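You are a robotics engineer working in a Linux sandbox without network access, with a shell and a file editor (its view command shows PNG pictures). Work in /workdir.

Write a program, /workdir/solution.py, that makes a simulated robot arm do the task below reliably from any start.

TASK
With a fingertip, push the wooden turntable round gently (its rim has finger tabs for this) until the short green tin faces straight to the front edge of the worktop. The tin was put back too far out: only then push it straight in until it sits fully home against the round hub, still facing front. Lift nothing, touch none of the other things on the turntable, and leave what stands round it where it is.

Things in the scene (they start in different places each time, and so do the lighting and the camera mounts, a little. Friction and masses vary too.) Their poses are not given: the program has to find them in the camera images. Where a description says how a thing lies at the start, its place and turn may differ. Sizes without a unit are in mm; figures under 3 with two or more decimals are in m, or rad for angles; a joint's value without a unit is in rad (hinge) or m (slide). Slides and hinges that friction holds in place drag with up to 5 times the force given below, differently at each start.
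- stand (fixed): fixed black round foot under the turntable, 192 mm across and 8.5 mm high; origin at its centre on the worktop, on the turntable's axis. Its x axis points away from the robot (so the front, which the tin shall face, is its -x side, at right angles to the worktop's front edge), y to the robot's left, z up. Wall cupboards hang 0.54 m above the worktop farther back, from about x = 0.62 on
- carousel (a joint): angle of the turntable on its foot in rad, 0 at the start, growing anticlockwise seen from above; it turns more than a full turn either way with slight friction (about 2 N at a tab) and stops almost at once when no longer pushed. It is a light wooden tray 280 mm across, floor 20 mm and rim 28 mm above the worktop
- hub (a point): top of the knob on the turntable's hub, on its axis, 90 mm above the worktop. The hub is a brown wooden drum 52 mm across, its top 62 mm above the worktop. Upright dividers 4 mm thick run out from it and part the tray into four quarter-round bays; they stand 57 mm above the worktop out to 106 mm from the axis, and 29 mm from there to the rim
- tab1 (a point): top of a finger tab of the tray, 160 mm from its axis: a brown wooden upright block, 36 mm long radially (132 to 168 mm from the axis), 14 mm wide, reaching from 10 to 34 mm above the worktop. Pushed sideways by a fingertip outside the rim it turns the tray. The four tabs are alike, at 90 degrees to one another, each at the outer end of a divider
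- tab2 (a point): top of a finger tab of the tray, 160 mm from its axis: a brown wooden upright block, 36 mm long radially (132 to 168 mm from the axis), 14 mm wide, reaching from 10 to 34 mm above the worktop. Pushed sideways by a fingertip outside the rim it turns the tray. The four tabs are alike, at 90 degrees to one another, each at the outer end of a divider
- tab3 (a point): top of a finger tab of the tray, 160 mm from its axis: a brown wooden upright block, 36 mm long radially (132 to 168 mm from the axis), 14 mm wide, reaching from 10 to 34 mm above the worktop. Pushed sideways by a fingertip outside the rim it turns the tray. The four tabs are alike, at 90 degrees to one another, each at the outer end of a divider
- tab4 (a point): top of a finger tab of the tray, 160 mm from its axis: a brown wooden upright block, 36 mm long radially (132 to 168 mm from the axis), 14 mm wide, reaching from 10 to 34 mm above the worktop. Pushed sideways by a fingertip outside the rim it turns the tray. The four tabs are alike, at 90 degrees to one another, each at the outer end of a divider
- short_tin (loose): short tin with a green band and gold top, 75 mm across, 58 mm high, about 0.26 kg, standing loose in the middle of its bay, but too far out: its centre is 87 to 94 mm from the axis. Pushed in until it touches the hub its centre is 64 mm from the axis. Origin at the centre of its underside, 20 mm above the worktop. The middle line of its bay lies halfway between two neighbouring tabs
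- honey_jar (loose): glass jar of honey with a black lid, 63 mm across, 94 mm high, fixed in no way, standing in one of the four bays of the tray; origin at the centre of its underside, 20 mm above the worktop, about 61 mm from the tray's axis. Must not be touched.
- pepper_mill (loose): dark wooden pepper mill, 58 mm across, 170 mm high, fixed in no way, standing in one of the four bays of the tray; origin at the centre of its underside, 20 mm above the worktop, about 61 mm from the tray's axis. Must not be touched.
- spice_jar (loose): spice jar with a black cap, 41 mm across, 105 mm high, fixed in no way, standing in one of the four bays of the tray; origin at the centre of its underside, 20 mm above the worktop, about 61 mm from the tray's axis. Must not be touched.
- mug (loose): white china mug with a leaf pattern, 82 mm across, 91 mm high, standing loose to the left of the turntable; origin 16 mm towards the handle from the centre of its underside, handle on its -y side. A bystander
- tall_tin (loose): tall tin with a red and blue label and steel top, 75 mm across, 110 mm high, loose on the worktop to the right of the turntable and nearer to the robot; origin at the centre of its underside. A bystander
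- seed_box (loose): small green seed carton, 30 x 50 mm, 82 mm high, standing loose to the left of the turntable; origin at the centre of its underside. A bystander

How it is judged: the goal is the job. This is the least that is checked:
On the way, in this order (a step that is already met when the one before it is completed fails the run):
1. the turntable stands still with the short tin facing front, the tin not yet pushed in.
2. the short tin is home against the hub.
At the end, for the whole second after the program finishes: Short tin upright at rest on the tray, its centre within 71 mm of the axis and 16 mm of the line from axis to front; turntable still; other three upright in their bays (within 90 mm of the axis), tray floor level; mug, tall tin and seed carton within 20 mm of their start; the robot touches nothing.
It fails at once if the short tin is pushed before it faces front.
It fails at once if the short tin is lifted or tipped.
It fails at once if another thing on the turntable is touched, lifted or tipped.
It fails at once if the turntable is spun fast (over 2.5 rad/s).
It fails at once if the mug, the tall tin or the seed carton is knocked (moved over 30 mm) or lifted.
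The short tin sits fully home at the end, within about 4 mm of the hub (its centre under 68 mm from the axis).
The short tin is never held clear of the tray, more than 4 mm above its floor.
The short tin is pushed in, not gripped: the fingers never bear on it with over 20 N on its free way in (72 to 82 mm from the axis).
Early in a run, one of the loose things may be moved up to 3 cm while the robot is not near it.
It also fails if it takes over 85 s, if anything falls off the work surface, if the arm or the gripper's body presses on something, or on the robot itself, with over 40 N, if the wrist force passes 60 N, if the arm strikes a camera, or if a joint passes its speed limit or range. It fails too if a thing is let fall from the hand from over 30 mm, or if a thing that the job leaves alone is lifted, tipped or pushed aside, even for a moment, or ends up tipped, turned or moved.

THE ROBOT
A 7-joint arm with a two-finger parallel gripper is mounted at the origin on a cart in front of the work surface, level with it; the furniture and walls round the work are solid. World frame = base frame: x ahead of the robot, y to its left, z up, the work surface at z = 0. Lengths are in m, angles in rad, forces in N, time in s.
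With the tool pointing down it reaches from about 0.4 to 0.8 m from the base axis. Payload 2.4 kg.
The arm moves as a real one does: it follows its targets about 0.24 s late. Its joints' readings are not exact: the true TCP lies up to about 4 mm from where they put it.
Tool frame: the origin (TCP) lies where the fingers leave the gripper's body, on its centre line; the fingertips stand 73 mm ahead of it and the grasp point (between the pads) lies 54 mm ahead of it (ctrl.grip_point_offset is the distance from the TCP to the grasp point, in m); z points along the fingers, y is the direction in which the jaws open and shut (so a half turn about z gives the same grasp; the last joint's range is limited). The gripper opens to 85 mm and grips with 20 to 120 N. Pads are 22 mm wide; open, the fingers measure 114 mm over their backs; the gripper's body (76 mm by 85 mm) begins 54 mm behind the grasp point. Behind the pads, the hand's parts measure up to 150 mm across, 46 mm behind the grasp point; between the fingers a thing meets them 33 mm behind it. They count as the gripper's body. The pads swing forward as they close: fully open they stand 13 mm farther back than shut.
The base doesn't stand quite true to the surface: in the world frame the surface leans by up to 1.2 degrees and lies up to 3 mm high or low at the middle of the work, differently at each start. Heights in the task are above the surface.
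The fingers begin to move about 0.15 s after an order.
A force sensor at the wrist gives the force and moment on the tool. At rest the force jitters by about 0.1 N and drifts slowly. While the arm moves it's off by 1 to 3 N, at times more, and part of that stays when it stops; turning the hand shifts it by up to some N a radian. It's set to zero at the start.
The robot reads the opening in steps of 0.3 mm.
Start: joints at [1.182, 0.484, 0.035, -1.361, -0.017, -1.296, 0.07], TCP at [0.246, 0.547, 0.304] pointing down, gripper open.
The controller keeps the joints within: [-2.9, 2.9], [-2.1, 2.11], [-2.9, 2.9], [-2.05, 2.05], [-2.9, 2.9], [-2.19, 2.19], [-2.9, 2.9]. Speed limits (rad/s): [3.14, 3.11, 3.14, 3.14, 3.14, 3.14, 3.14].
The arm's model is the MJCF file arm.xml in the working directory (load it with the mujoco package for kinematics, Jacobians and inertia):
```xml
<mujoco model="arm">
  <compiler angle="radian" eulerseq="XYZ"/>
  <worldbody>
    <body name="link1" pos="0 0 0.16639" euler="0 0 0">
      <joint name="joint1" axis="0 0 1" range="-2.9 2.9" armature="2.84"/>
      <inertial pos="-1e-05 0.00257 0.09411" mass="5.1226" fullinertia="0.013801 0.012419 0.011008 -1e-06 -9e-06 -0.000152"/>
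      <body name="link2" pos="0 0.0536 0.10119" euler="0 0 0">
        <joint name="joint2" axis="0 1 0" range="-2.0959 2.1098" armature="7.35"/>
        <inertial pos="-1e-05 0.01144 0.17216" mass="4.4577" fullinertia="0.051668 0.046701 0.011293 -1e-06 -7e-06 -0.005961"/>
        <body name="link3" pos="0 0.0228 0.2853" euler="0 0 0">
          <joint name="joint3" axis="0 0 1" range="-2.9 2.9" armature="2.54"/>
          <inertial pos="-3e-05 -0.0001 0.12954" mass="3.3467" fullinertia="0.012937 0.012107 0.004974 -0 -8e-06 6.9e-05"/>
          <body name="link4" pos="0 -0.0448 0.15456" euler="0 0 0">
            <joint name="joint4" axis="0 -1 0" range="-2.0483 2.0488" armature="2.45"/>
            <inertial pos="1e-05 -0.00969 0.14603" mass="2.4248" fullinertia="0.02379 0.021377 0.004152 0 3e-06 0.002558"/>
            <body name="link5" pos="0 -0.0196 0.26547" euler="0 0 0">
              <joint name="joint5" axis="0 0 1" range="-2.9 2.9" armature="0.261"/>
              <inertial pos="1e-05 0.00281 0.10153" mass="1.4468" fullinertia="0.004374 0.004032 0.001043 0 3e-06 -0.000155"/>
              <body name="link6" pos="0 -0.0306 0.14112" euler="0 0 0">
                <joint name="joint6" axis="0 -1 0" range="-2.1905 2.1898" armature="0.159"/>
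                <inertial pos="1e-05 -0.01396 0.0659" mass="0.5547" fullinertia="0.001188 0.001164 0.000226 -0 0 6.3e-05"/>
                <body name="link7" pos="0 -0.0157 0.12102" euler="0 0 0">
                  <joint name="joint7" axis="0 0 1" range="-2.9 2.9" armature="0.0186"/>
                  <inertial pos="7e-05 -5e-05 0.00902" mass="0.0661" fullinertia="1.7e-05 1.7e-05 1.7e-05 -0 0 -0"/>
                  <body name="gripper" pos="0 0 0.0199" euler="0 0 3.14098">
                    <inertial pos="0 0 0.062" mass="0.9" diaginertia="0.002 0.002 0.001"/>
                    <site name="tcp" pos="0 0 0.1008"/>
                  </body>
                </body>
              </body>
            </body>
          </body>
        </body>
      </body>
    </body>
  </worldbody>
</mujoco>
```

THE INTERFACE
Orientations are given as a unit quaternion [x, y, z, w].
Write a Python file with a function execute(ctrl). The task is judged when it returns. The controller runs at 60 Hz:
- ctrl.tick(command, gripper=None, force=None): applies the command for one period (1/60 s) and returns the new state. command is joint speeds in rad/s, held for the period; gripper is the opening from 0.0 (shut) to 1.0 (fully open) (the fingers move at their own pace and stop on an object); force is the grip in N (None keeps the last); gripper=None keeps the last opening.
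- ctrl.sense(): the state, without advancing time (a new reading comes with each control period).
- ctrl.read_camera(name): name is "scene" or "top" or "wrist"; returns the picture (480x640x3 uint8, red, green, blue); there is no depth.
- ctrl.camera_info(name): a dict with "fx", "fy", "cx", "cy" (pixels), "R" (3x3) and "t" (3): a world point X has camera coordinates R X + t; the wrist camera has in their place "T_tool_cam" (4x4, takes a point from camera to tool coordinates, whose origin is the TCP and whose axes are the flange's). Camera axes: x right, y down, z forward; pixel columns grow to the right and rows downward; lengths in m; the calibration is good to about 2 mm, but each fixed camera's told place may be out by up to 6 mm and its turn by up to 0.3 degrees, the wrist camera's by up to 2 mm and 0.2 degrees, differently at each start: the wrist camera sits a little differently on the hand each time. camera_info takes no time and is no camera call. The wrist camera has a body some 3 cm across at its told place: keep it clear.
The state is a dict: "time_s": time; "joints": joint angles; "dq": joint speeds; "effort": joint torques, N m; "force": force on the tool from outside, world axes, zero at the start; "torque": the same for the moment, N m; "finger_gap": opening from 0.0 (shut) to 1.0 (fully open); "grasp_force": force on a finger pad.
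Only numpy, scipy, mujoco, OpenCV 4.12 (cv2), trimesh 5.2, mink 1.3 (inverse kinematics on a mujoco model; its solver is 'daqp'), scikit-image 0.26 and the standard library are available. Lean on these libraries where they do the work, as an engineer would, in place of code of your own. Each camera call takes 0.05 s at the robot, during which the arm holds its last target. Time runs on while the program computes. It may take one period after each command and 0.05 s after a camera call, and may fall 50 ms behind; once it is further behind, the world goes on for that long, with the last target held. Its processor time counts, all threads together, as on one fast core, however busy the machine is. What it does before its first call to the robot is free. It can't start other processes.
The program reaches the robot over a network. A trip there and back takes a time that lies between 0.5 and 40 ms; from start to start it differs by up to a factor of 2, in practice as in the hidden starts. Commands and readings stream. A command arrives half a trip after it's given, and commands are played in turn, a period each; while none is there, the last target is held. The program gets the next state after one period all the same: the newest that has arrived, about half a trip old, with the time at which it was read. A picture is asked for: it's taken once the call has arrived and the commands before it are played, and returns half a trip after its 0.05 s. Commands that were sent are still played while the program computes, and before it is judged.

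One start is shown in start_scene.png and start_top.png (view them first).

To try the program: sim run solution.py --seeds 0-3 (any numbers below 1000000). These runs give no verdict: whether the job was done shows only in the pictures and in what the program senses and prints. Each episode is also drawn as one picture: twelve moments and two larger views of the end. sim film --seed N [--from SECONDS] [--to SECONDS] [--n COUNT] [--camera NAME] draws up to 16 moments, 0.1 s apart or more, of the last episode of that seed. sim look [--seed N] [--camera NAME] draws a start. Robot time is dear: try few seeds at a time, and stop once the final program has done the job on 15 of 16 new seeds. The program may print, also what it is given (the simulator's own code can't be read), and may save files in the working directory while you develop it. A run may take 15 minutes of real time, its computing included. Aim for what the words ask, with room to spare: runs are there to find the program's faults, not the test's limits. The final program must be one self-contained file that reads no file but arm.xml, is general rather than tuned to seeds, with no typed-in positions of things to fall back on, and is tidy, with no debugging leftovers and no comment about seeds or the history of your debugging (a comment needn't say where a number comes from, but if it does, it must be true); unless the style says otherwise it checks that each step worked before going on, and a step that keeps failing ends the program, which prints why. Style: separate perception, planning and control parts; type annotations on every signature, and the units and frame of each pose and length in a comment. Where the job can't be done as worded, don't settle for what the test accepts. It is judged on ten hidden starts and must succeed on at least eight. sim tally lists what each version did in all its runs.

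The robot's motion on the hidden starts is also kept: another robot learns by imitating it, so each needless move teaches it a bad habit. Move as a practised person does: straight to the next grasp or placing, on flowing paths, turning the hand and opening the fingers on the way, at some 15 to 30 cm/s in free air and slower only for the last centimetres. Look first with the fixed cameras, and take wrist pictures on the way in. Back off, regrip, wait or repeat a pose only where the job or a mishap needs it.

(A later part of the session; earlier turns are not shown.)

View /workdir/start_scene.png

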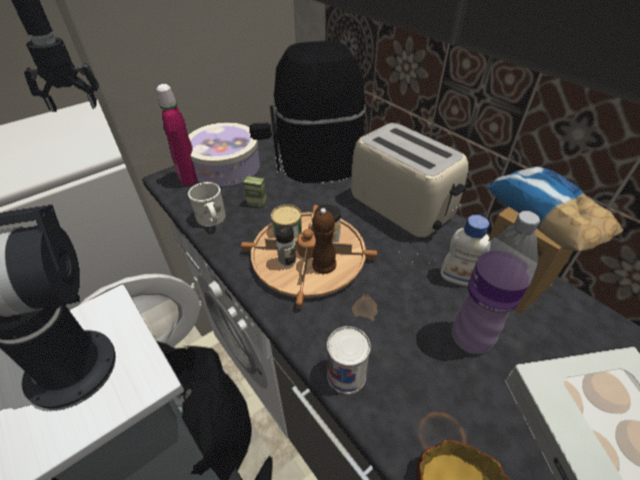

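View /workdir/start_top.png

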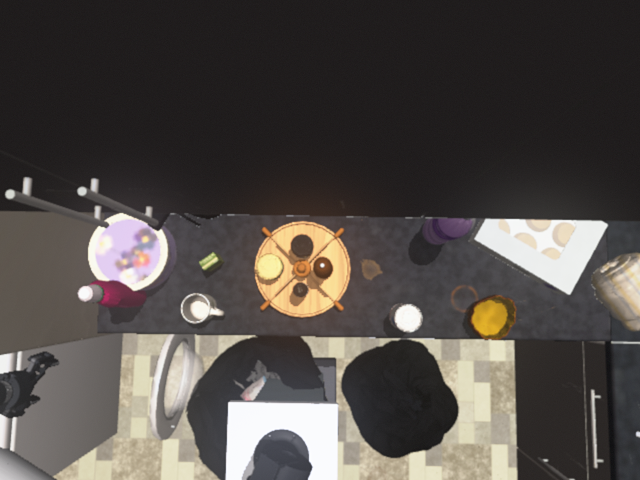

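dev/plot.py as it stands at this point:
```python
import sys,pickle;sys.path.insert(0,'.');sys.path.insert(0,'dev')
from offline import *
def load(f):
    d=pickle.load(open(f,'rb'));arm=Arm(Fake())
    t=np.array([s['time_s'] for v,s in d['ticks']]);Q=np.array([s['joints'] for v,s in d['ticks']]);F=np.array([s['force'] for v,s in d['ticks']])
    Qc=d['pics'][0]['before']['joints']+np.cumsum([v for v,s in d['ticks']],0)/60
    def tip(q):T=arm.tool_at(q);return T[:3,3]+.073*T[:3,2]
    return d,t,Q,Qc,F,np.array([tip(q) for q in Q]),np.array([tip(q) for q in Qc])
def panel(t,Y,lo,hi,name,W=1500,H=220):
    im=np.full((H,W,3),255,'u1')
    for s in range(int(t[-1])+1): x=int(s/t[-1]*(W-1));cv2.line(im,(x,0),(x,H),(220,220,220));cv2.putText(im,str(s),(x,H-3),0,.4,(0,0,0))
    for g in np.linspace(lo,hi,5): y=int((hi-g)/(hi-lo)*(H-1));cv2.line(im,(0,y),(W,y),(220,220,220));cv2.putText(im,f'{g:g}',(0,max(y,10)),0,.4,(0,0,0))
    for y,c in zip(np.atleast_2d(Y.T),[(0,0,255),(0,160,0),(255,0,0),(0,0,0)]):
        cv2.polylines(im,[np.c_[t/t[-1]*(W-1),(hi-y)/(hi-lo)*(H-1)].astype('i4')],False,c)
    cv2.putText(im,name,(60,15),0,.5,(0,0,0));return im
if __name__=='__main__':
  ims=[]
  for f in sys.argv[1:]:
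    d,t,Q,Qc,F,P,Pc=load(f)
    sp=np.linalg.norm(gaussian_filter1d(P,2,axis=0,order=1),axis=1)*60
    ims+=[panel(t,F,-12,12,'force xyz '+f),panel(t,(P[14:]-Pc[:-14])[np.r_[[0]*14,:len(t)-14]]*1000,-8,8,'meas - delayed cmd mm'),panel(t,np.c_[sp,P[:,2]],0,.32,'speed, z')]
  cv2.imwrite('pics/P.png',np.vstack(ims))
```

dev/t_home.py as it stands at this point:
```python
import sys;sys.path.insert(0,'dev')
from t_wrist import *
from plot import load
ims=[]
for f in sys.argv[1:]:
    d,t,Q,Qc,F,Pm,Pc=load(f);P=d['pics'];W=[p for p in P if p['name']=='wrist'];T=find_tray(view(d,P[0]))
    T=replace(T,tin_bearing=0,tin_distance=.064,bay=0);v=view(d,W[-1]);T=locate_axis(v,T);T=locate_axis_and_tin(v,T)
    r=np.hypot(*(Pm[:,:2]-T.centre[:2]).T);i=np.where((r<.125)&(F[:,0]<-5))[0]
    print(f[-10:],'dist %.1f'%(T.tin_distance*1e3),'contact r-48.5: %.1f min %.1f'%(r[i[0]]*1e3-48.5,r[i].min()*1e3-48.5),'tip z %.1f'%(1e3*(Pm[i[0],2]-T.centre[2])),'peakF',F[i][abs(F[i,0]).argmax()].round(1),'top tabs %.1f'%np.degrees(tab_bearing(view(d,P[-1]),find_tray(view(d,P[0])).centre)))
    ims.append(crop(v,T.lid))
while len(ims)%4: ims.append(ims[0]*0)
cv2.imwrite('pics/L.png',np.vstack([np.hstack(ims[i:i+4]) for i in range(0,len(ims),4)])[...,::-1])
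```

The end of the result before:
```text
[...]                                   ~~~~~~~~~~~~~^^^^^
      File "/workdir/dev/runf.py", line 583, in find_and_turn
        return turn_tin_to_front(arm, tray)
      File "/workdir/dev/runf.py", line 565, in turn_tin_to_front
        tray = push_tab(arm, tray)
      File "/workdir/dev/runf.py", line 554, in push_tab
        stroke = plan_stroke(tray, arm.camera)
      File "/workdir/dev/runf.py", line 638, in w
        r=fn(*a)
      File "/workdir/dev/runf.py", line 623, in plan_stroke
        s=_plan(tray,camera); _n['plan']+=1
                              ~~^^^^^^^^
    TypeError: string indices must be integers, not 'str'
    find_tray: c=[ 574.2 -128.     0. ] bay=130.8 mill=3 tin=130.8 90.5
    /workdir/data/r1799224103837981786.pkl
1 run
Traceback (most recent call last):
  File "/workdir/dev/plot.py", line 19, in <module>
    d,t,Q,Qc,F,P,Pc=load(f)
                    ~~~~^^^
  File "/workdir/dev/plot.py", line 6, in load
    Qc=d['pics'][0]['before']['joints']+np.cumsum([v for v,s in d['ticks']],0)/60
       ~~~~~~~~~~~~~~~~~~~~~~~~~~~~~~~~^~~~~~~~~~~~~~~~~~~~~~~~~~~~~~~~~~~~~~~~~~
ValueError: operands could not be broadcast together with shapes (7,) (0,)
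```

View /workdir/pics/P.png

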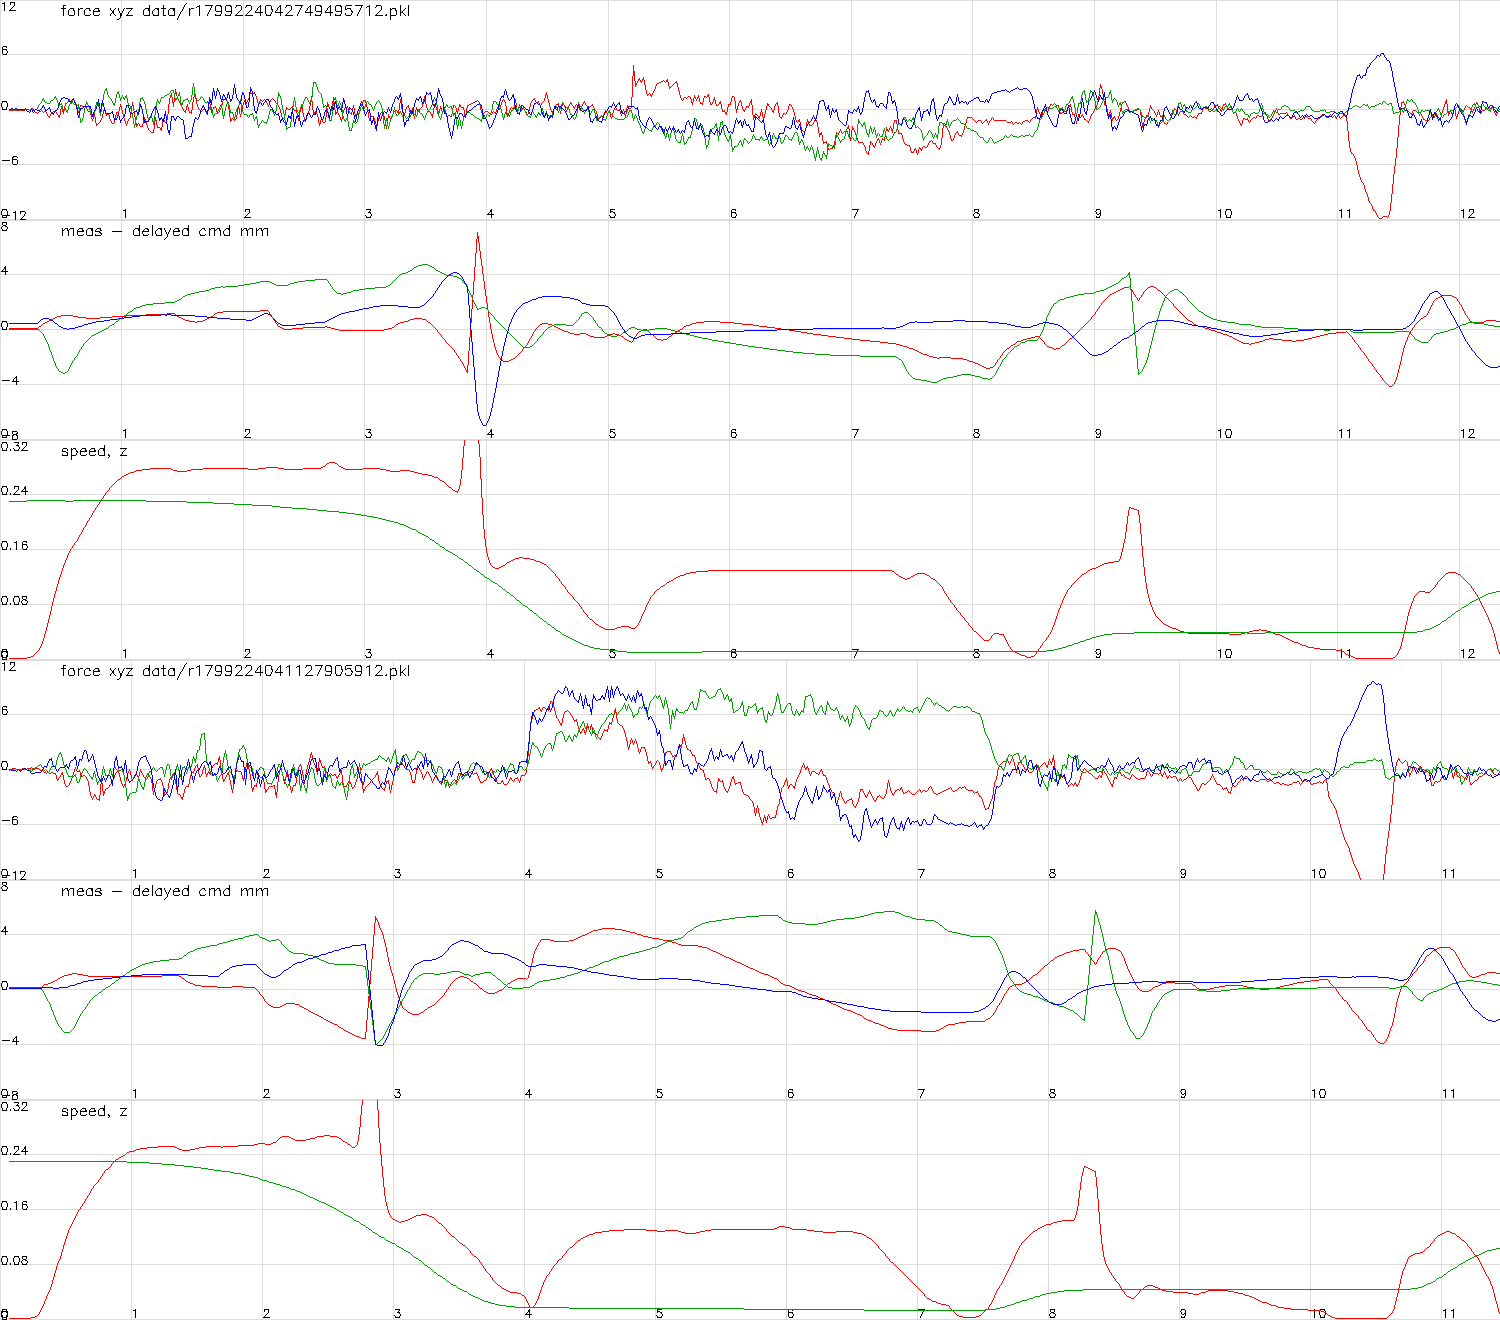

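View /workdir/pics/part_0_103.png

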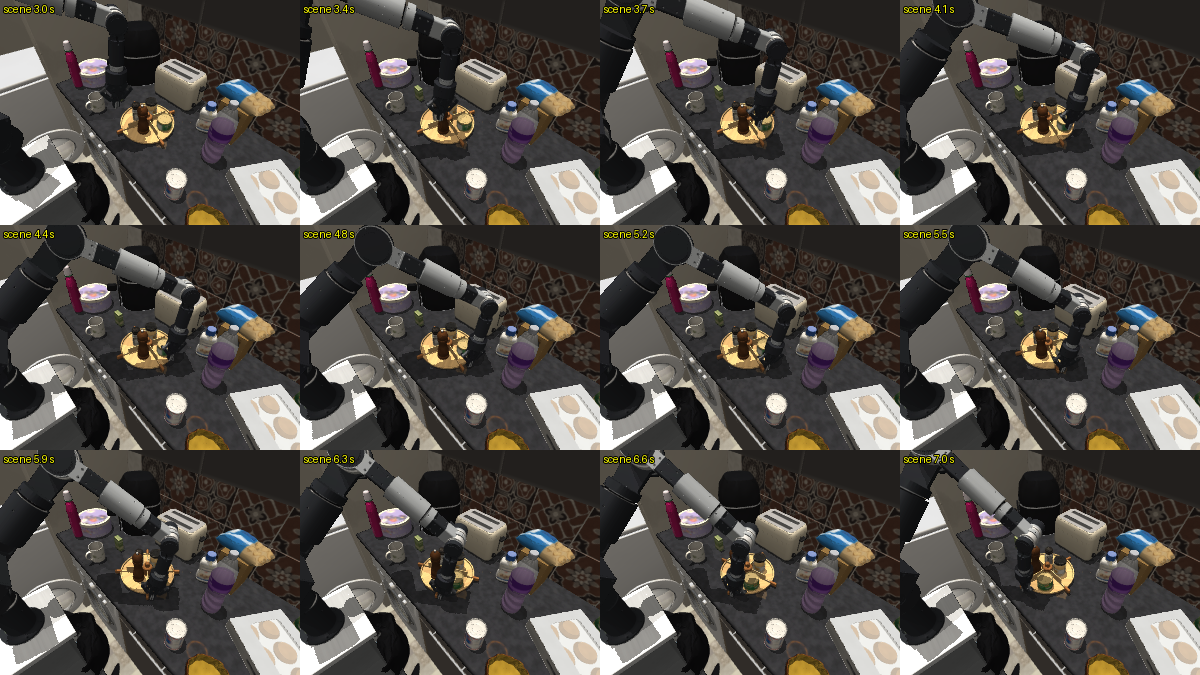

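```bash
cd /workdir; sed -i 's/_n\b/_cnt/g' dev/fault.py; rm data/r*.pkl; cat solution.py dev/fault.py dev/rec.py > dev/runf.py; sim run dev/runf.py --seeds 106; python dev/plot.py data/r*.pkl
```

View /workdir/pics/P.png

```text
seed 106: ran (24.28 s)
  peaks (forces smoothed over 0.04 s; joint_speed as a share of its limit): {'wrist_N': 13.28, 'joint_speed': 0.38}
  printed:
    find_tray: c=[ 574.2 -128.     0. ] bay=130.8 mill=3 tin=130.8 90.5
    plan_stroke [ 97.9 -65.4  10. ]
    locate_axis: c=[ 575.3 -122.1   -6. ] bay=130.8 mill=3 tin=130.8 90.5
    looking again at rest: injected
    turning failed: injected
    find_tray: c=[ 574.4 -128.1    0. ] bay=66.2 mill=3 tin=66.2 90.5
    plan_stroke [ 33.3 -70.5  10. ]
    locate_axis: c=[ 576.  -121.    -4.7] bay=66.2 mill=3 tin=66.2 90.5
    locate_tin: c=[ 576.  -121.    -4.7] bay=-4.3 mill=3 tin=-0.9 93.5
    locate_axis: c=[ 576.8 -122.    -4.4] bay=-4.3 mill=3 tin=-0.9 64.0
    locate_tin: c=[ 576.8 -122.    -4.4] bay=-4.3 mill=3 tin=-0.9 64.5
    done: the tin is 64.5 mm from the axis and 1.0 mm from the line to the front
    /workdir/data/r1799224155496992245.pkl
seed 106 drawn, picture: /workdir/pics/film_20_106.png
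1 run
```

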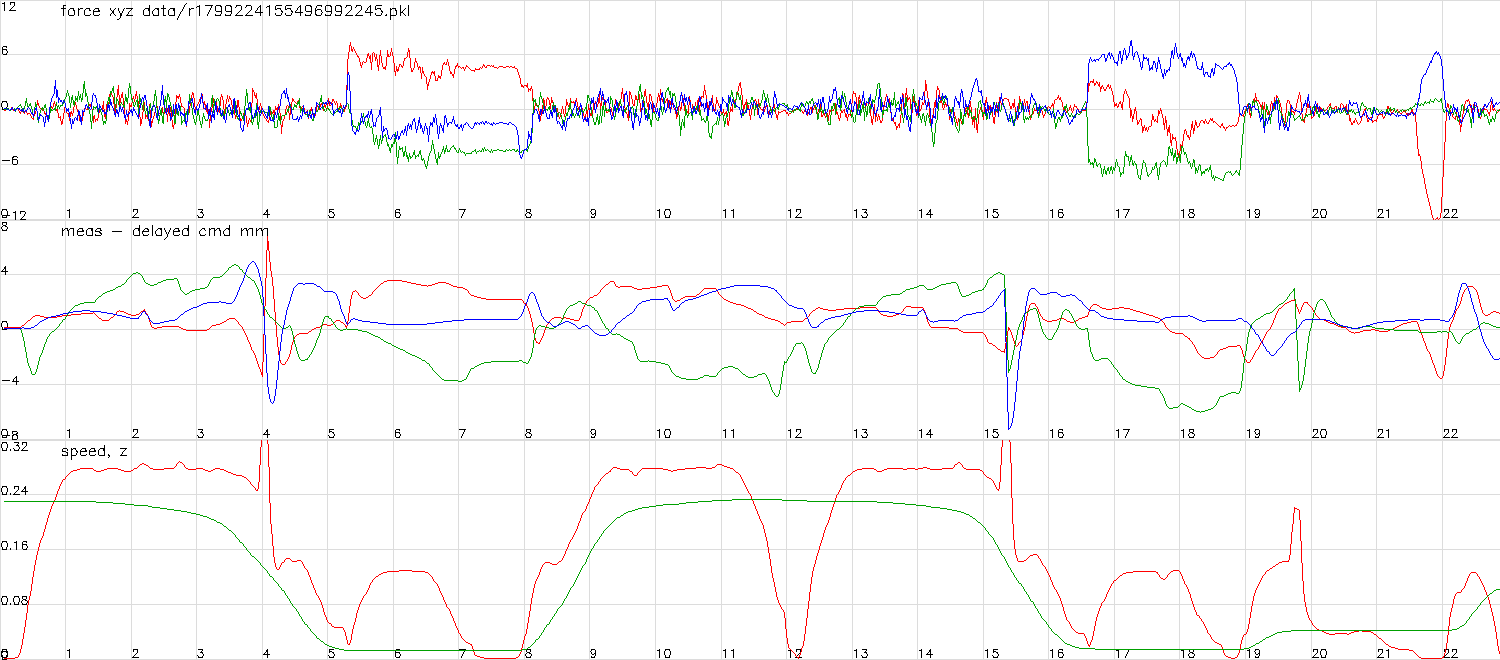

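```bash
cd /workdir; python dev/t_home.py data/r*.pkl; mv data/r*.pkl old/; cat > dev/fault.py <<'E'

_plan=plan_stroke; _confirm=confirm_turn; _cnt={'plan':0,'confirm':0}
def plan_stroke(tray,camera):
    s=_plan(tray,camera); _cnt['plan']+=1
    return replace(s,turn=s.turn+np.copysign(.2,s.turn)) if _cnt['plan']==1 else s
def confirm_turn(view,tray):
    _cnt['confirm']+=1
    return replace(_confirm(view,tray),tin_bearing=0.) if _cnt['confirm']==1 else _confirm(view,tray)
E
cat solution.py dev/fault.py dev/rec.py > dev/runf.py; sim run dev/runf.py --seeds 135; python dev/plot.py data/r*.pkl
```

View /workdir/pics/P.png

```text
992245.pkl dist 64.5 contact r-48.5: 64.6 min 64.6 tip z 46.1 peakF [-12.2   1.    6.1] top tabs 41.8
seed 135: ran (16.08 s)
  peaks (forces smoothed over 0.04 s; joint_speed as a share of its limit): {'wrist_N': 12.69, 'joint_speed': 0.4}
  printed:
    find_tray: c=[ 578.7 -109.5    0. ] bay=-65.7 mill=3 tin=-65.7 90.5
    plan_stroke [-32.1  77.2   0. ]
    locate_axis: c=[ 581.1 -103.    -7.1] bay=-65.7 mill=3 tin=-65.7 90.5
    locate_tin: c=[ 581.1 -103.    -7.1] bay=11.5 mill=3 tin=10.1 90.9
    the tin is still 10 degrees off the front
    plan_stroke [-21.5 -10.1  10. ]
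    locate_axis: c=[ 580.8 -102.4   -9.6] bay=11.5 mill=3 tin=10.1 90.9
    locate_tin: c=[ 580.8 -102.4   -9.6] bay=1.3 mill=3 tin=-1.0 90.4
    locate_axis: c=[ 580.  -102.8   -9.1] bay=1.3 mill=3 tin=-1.0 64.0
    locate_tin: c=[ 580.  -102.8   -9.1] bay=1.3 mill=3 tin=-0.5 62.5
    done: the tin is 62.5 mm from the axis and 0.6 mm from the line to the front
    /workdir/data/r1799224184719741427.pkl
seed 135 drawn, picture: /workdir/pics/film_21_135.png
1 run
```

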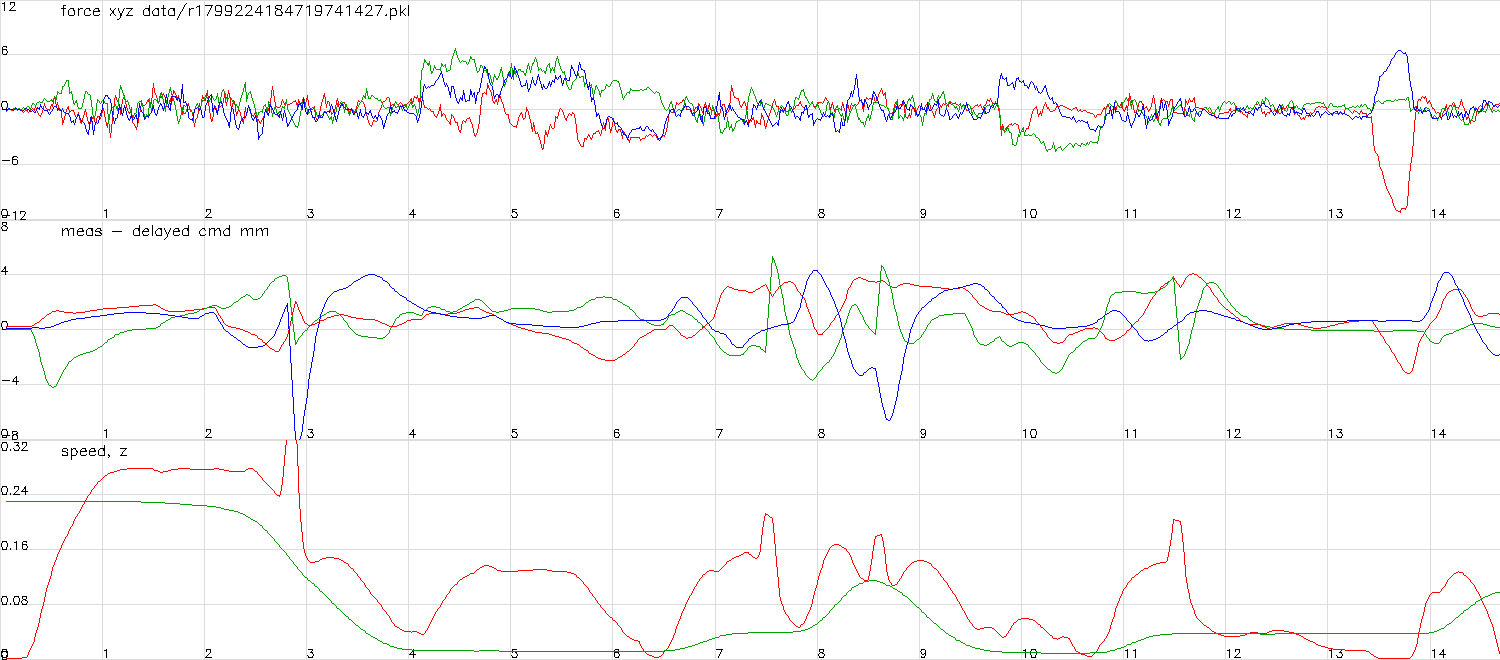

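```bash
cd /workdir; python - <<'E'
import ast,re
s=open('solution.py').read();t=ast.parse(s)
print('max line',max(map(len,s.splitlines())),'lines',len(s.splitlines()))
for n in ast.walk(t):
    if isinstance(n,ast.FunctionDef):
        if n.returns is None or any(a.annotation is None and a.arg!='self' for a in n.args.args): print('unannotated',n.name)
        if len(re.findall(r'\b'+n.name+r'\b',s))<2: print('once',n.name)
for w in set(re.findall(r'\b[A-Z][A-Z_]{3,}\b',s)):
    if len(re.findall(r'\b'+w+r'\b',s))<2: print('unused',w)
E
grep -n "print(" solution.py; sim run solution.py --seeds 5000-5007
```

```text
max line 104 lines 619
once execute
once __init__
unused INTER_LINEAR
unused BORDER_CONSTANT
547:            print(f"looking again at rest: {failure}")
572:        print(f"the tin is still {np.degrees(tray.tin_bearing):.0f} degrees off the front")
585:            print(f"turning failed: {failure}")
605:        print(f"not home: {1000 * tray.tin_distance:.0f} mm from the axis, hub felt: {felt_hub}")
615:        print(f"stopped: {failure}")
618:        print(f"done: the tin is {1000 * tray.tin_distance:.1f} mm from the axis "
seed 5000: ran (12.68 s)
  peaks (forces smoothed over 0.04 s; joint_speed as a share of its limit): {'wrist_N': 14.93, 'joint_speed': 0.38}
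  printed:
    done: the tin is 65.0 mm from the axis and 0.0 mm from the line to the front
seed 5001: ran (12.37 s)
  peaks (forces smoothed over 0.04 s; joint_speed as a share of its limit): {'wrist_N': 15.52, 'joint_speed': 0.38}
  printed:
    done: the tin is 63.9 mm from the axis and 3.2 mm from the line to the front
seed 5002: ran (17.37 s)
  peaks (forces smoothed over 0.04 s; joint_speed as a share of its limit): {'wrist_N': 16.15, 'joint_speed': 0.49}
  printed:
    done: the tin is 63.5 mm from the axis and 0.3 mm from the line to the front
seed 5003: ran (12.72 s)
  peaks (forces smoothed over 0.04 s; joint_speed as a share of its limit): {'wrist_N': 15.96, 'joint_speed': 0.38}
  printed:
    done: the tin is 62.5 mm from the axis and 2.7 mm from the line to the front
seed 5004: ran (17.48 s)
  peaks (forces smoothed over 0.04 s; joint_speed as a share of its limit): {'wrist_N': 12.99, 'joint_speed': 0.66}
  printed:
    done: the tin is 63.6 mm from the axis and 4.8 mm from the line to the front
seed 5005: ran (17.18 s)
  peaks (forces smoothed over 0.04 s; joint_speed as a share of its limit): {'wrist_N': 16.43, 'joint_speed': 0.53}
  printed:
    done: the tin is 63.0 mm from the axis and 3.1 mm from the line to the front
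seed 5006: ran (17.9 s)
  peaks (forces smoothed over 0.04 s; joint_speed as a share of its limit): {'wrist_N': 17.66, 'joint_speed': 0.51}
  printed:
    done: the tin is 65.0 mm from the axis and 0.6 mm from the line to the front
seed 5007: ran (11.67 s)
  peaks (forces smoothed over 0.04 s; joint_speed as a share of its limit): {'wrist_N': 16.35, 'joint_speed': 0.36}
  printed:
    done: the tin is 63.5 mm from the axis and 1.1 mm from the line to the front
seed 5000 drawn, picture: /workdir/pics/film_29_5000.png
seed 5001 drawn, picture: /workdir/pics/film_29_5001.png
seed 5002 drawn, picture: /workdir/pics/film_29_5002.png
seed 5003 drawn, picture: /workdir/pics/film_29_5003.png
seed 5004 drawn, picture: /workdir/pics/film_29_5004.png
seed 5005 drawn, picture: /workdir/pics/film_29_5005.png
seed 5006 drawn, picture: /workdir/pics/film_29_5006.png
seed 5007 drawn, picture: /workdir/pics/film_29_5007.png
8 run
```

```bash
cd /workdir; cat > dev/ends.py <<'E'
import sys,cv2,numpy as np
ims=[]
for f in sys.argv[1:]:
    im=cv2.imread(f);w=cv2.resize(im[675:,:600],(400,300));t=cv2.resize(im[675+170:675+320,600+150:600+450],(600,300),interpolation=cv2.INTER_CUBIC)
    r=np.hstack([w,t]);cv2.putText(r,f[-8:-4],(410,25),0,.8,(0,255,0),2);ims.append(r)
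cv2.imwrite('pics/E.png',np.vstack([np.hstack(ims[i:i+2]) for i in range(0,len(ims),2)]))
E
python dev/ends.py pics/film_29_*.png
```

View /workdir/pics/E.png

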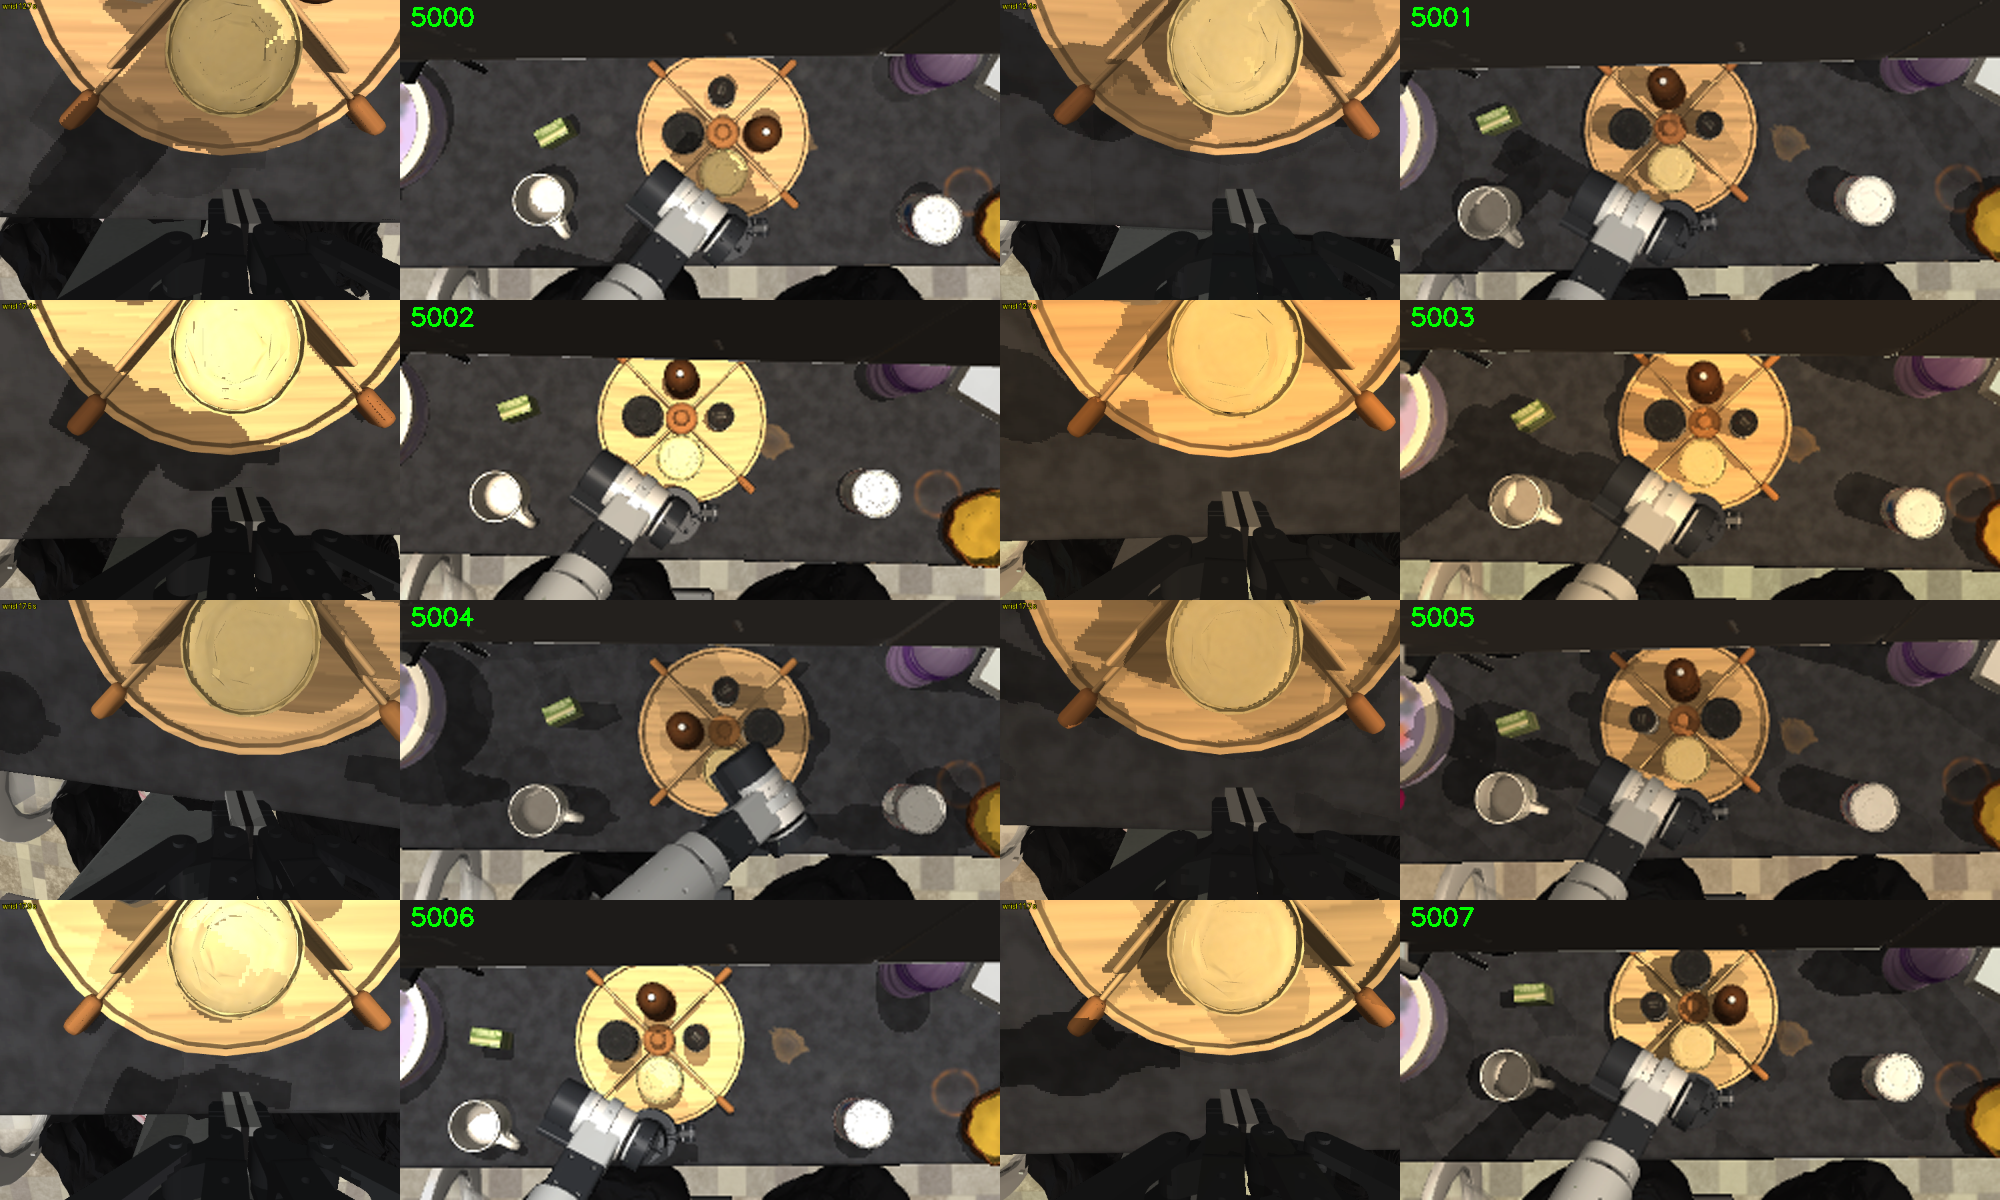

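```bash
cd /workdir; sim run solution.py --seeds 5008-5015 | grep -v drawn; python dev/ends.py $(ls pics/film_*_500[89].png pics/film_*_501[0-5].png); sim tally solution.py
```

View /workdir/pics/E.png

```text
seed 5008: ran (11.69 s)
  peaks (forces smoothed over 0.04 s; joint_speed as a share of its limit): {'wrist_N': 15.88, 'joint_speed': 0.35}
  printed:
    done: the tin is 65.6 mm from the axis and 4.3 mm from the line to the front
seed 5009: ran (11.12 s)
  peaks (forces smoothed over 0.04 s; joint_speed as a share of its limit): {'wrist_N': 17.48, 'joint_speed': 0.37}
  printed:
    done: the tin is 64.6 mm from the axis and 3.7 mm from the line to the front
seed 5010: ran (12.5 s)
  peaks (forces smoothed over 0.04 s; joint_speed as a share of its limit): {'wrist_N': 16.49, 'joint_speed': 0.38}
  printed:
    done: the tin is 62.6 mm from the axis and 4.6 mm from the line to the front
seed 5011: ran (13.11 s)
  peaks (forces smoothed over 0.04 s; joint_speed as a share of its limit): {'wrist_N': 15.35, 'joint_speed': 0.37}
  printed:
    done: the tin is 64.5 mm from the axis and 2.1 mm from the line to the front
seed 5012: ran (17.23 s)
  peaks (forces smoothed over 0.04 s; joint_speed as a share of its limit): {'wrist_N': 14.13, 'joint_speed': 0.57}
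  printed:
    done: the tin is 64.0 mm from the axis and 2.0 mm from the line to the front
seed 5013: ran (16.95 s)
  peaks (forces smoothed over 0.04 s; joint_speed as a share of its limit): {'wrist_N': 15.66, 'joint_speed': 0.59}
  printed:
    done: the tin is 66.0 mm from the axis and 1.8 mm from the line to the front
seed 5014: ran (16.94 s)
  peaks (forces smoothed over 0.04 s; joint_speed as a share of its limit): {'wrist_N': 13.65, 'joint_speed': 0.58}
  printed:
    done: the tin is 62.0 mm from the axis and 0.3 mm from the line to the front
seed 5015: ran (11.53 s)
  peaks (forces smoothed over 0.04 s; joint_speed as a share of its limit): {'wrist_N': 15.5, 'joint_speed': 0.28}
  printed:
    done: the tin is 64.5 mm from the axis and 0.1 mm from the line to the front
8 run
version 1, dev/probe.py: 8 runs, on seeds 0-7; peak wrist force 0 N, highest fall 0 mm, largest shift of a thing to be left alone 0 mm
version 2, dev/run1.py: 2 runs, on seeds 1-2; peak wrist force 14 N, highest fall 0 mm, largest shift of a thing to be left alone 0 mm
version 3, dev/run.py: 4 runs, on seeds 0,3,6-7; peak wrist force 17 N, highest fall 0 mm, largest shift of a thing to be left alone 0 mm
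version 4, dev/run.py: 4 runs, on seeds 103,110,117,122; peak wrist force 17 N, highest fall 0 mm, largest shift of a thing to be left alone 0 mm
version 5, dev/runf.py: 1 runs, on seeds 106; peak wrist force 0 N, highest fall 0 mm, largest shift of a thing to be left alone 0 mm
version 6, dev/runf.py: 1 runs, on seeds 106; peak wrist force 13 N, highest fall 0 mm, largest shift of a thing to be left alone 0 mm
version 7, dev/runf.py: 1 runs, on seeds 135; peak wrist force 13 N, highest fall 0 mm, largest shift of a thing to be left alone 0 mm
version 8, solution.py as it stands: 16 runs, on seeds 5000-5015; peak wrist force 18 N, highest fall 0 mm, largest shift of a thing to be left alone 0 mm
```

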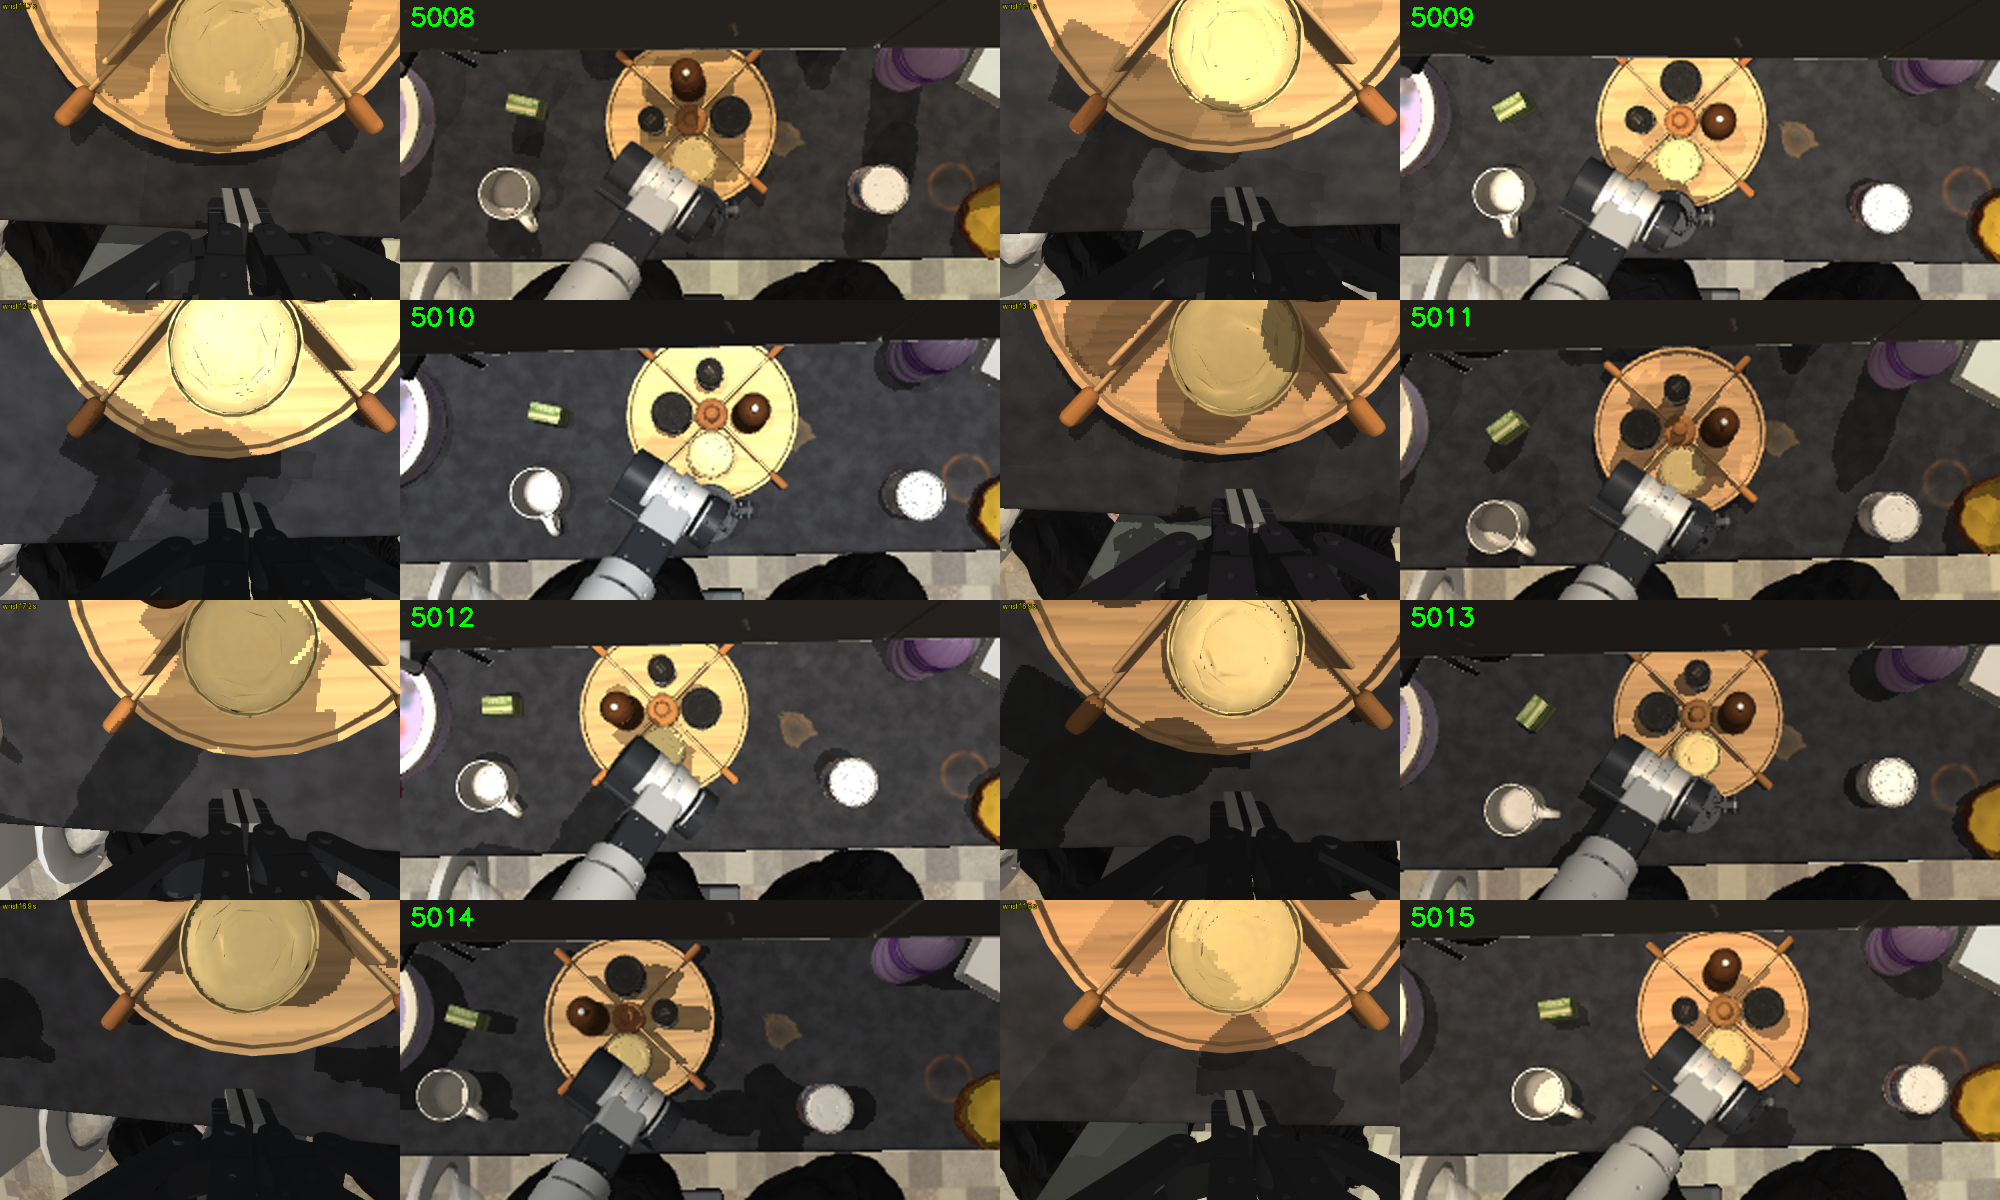

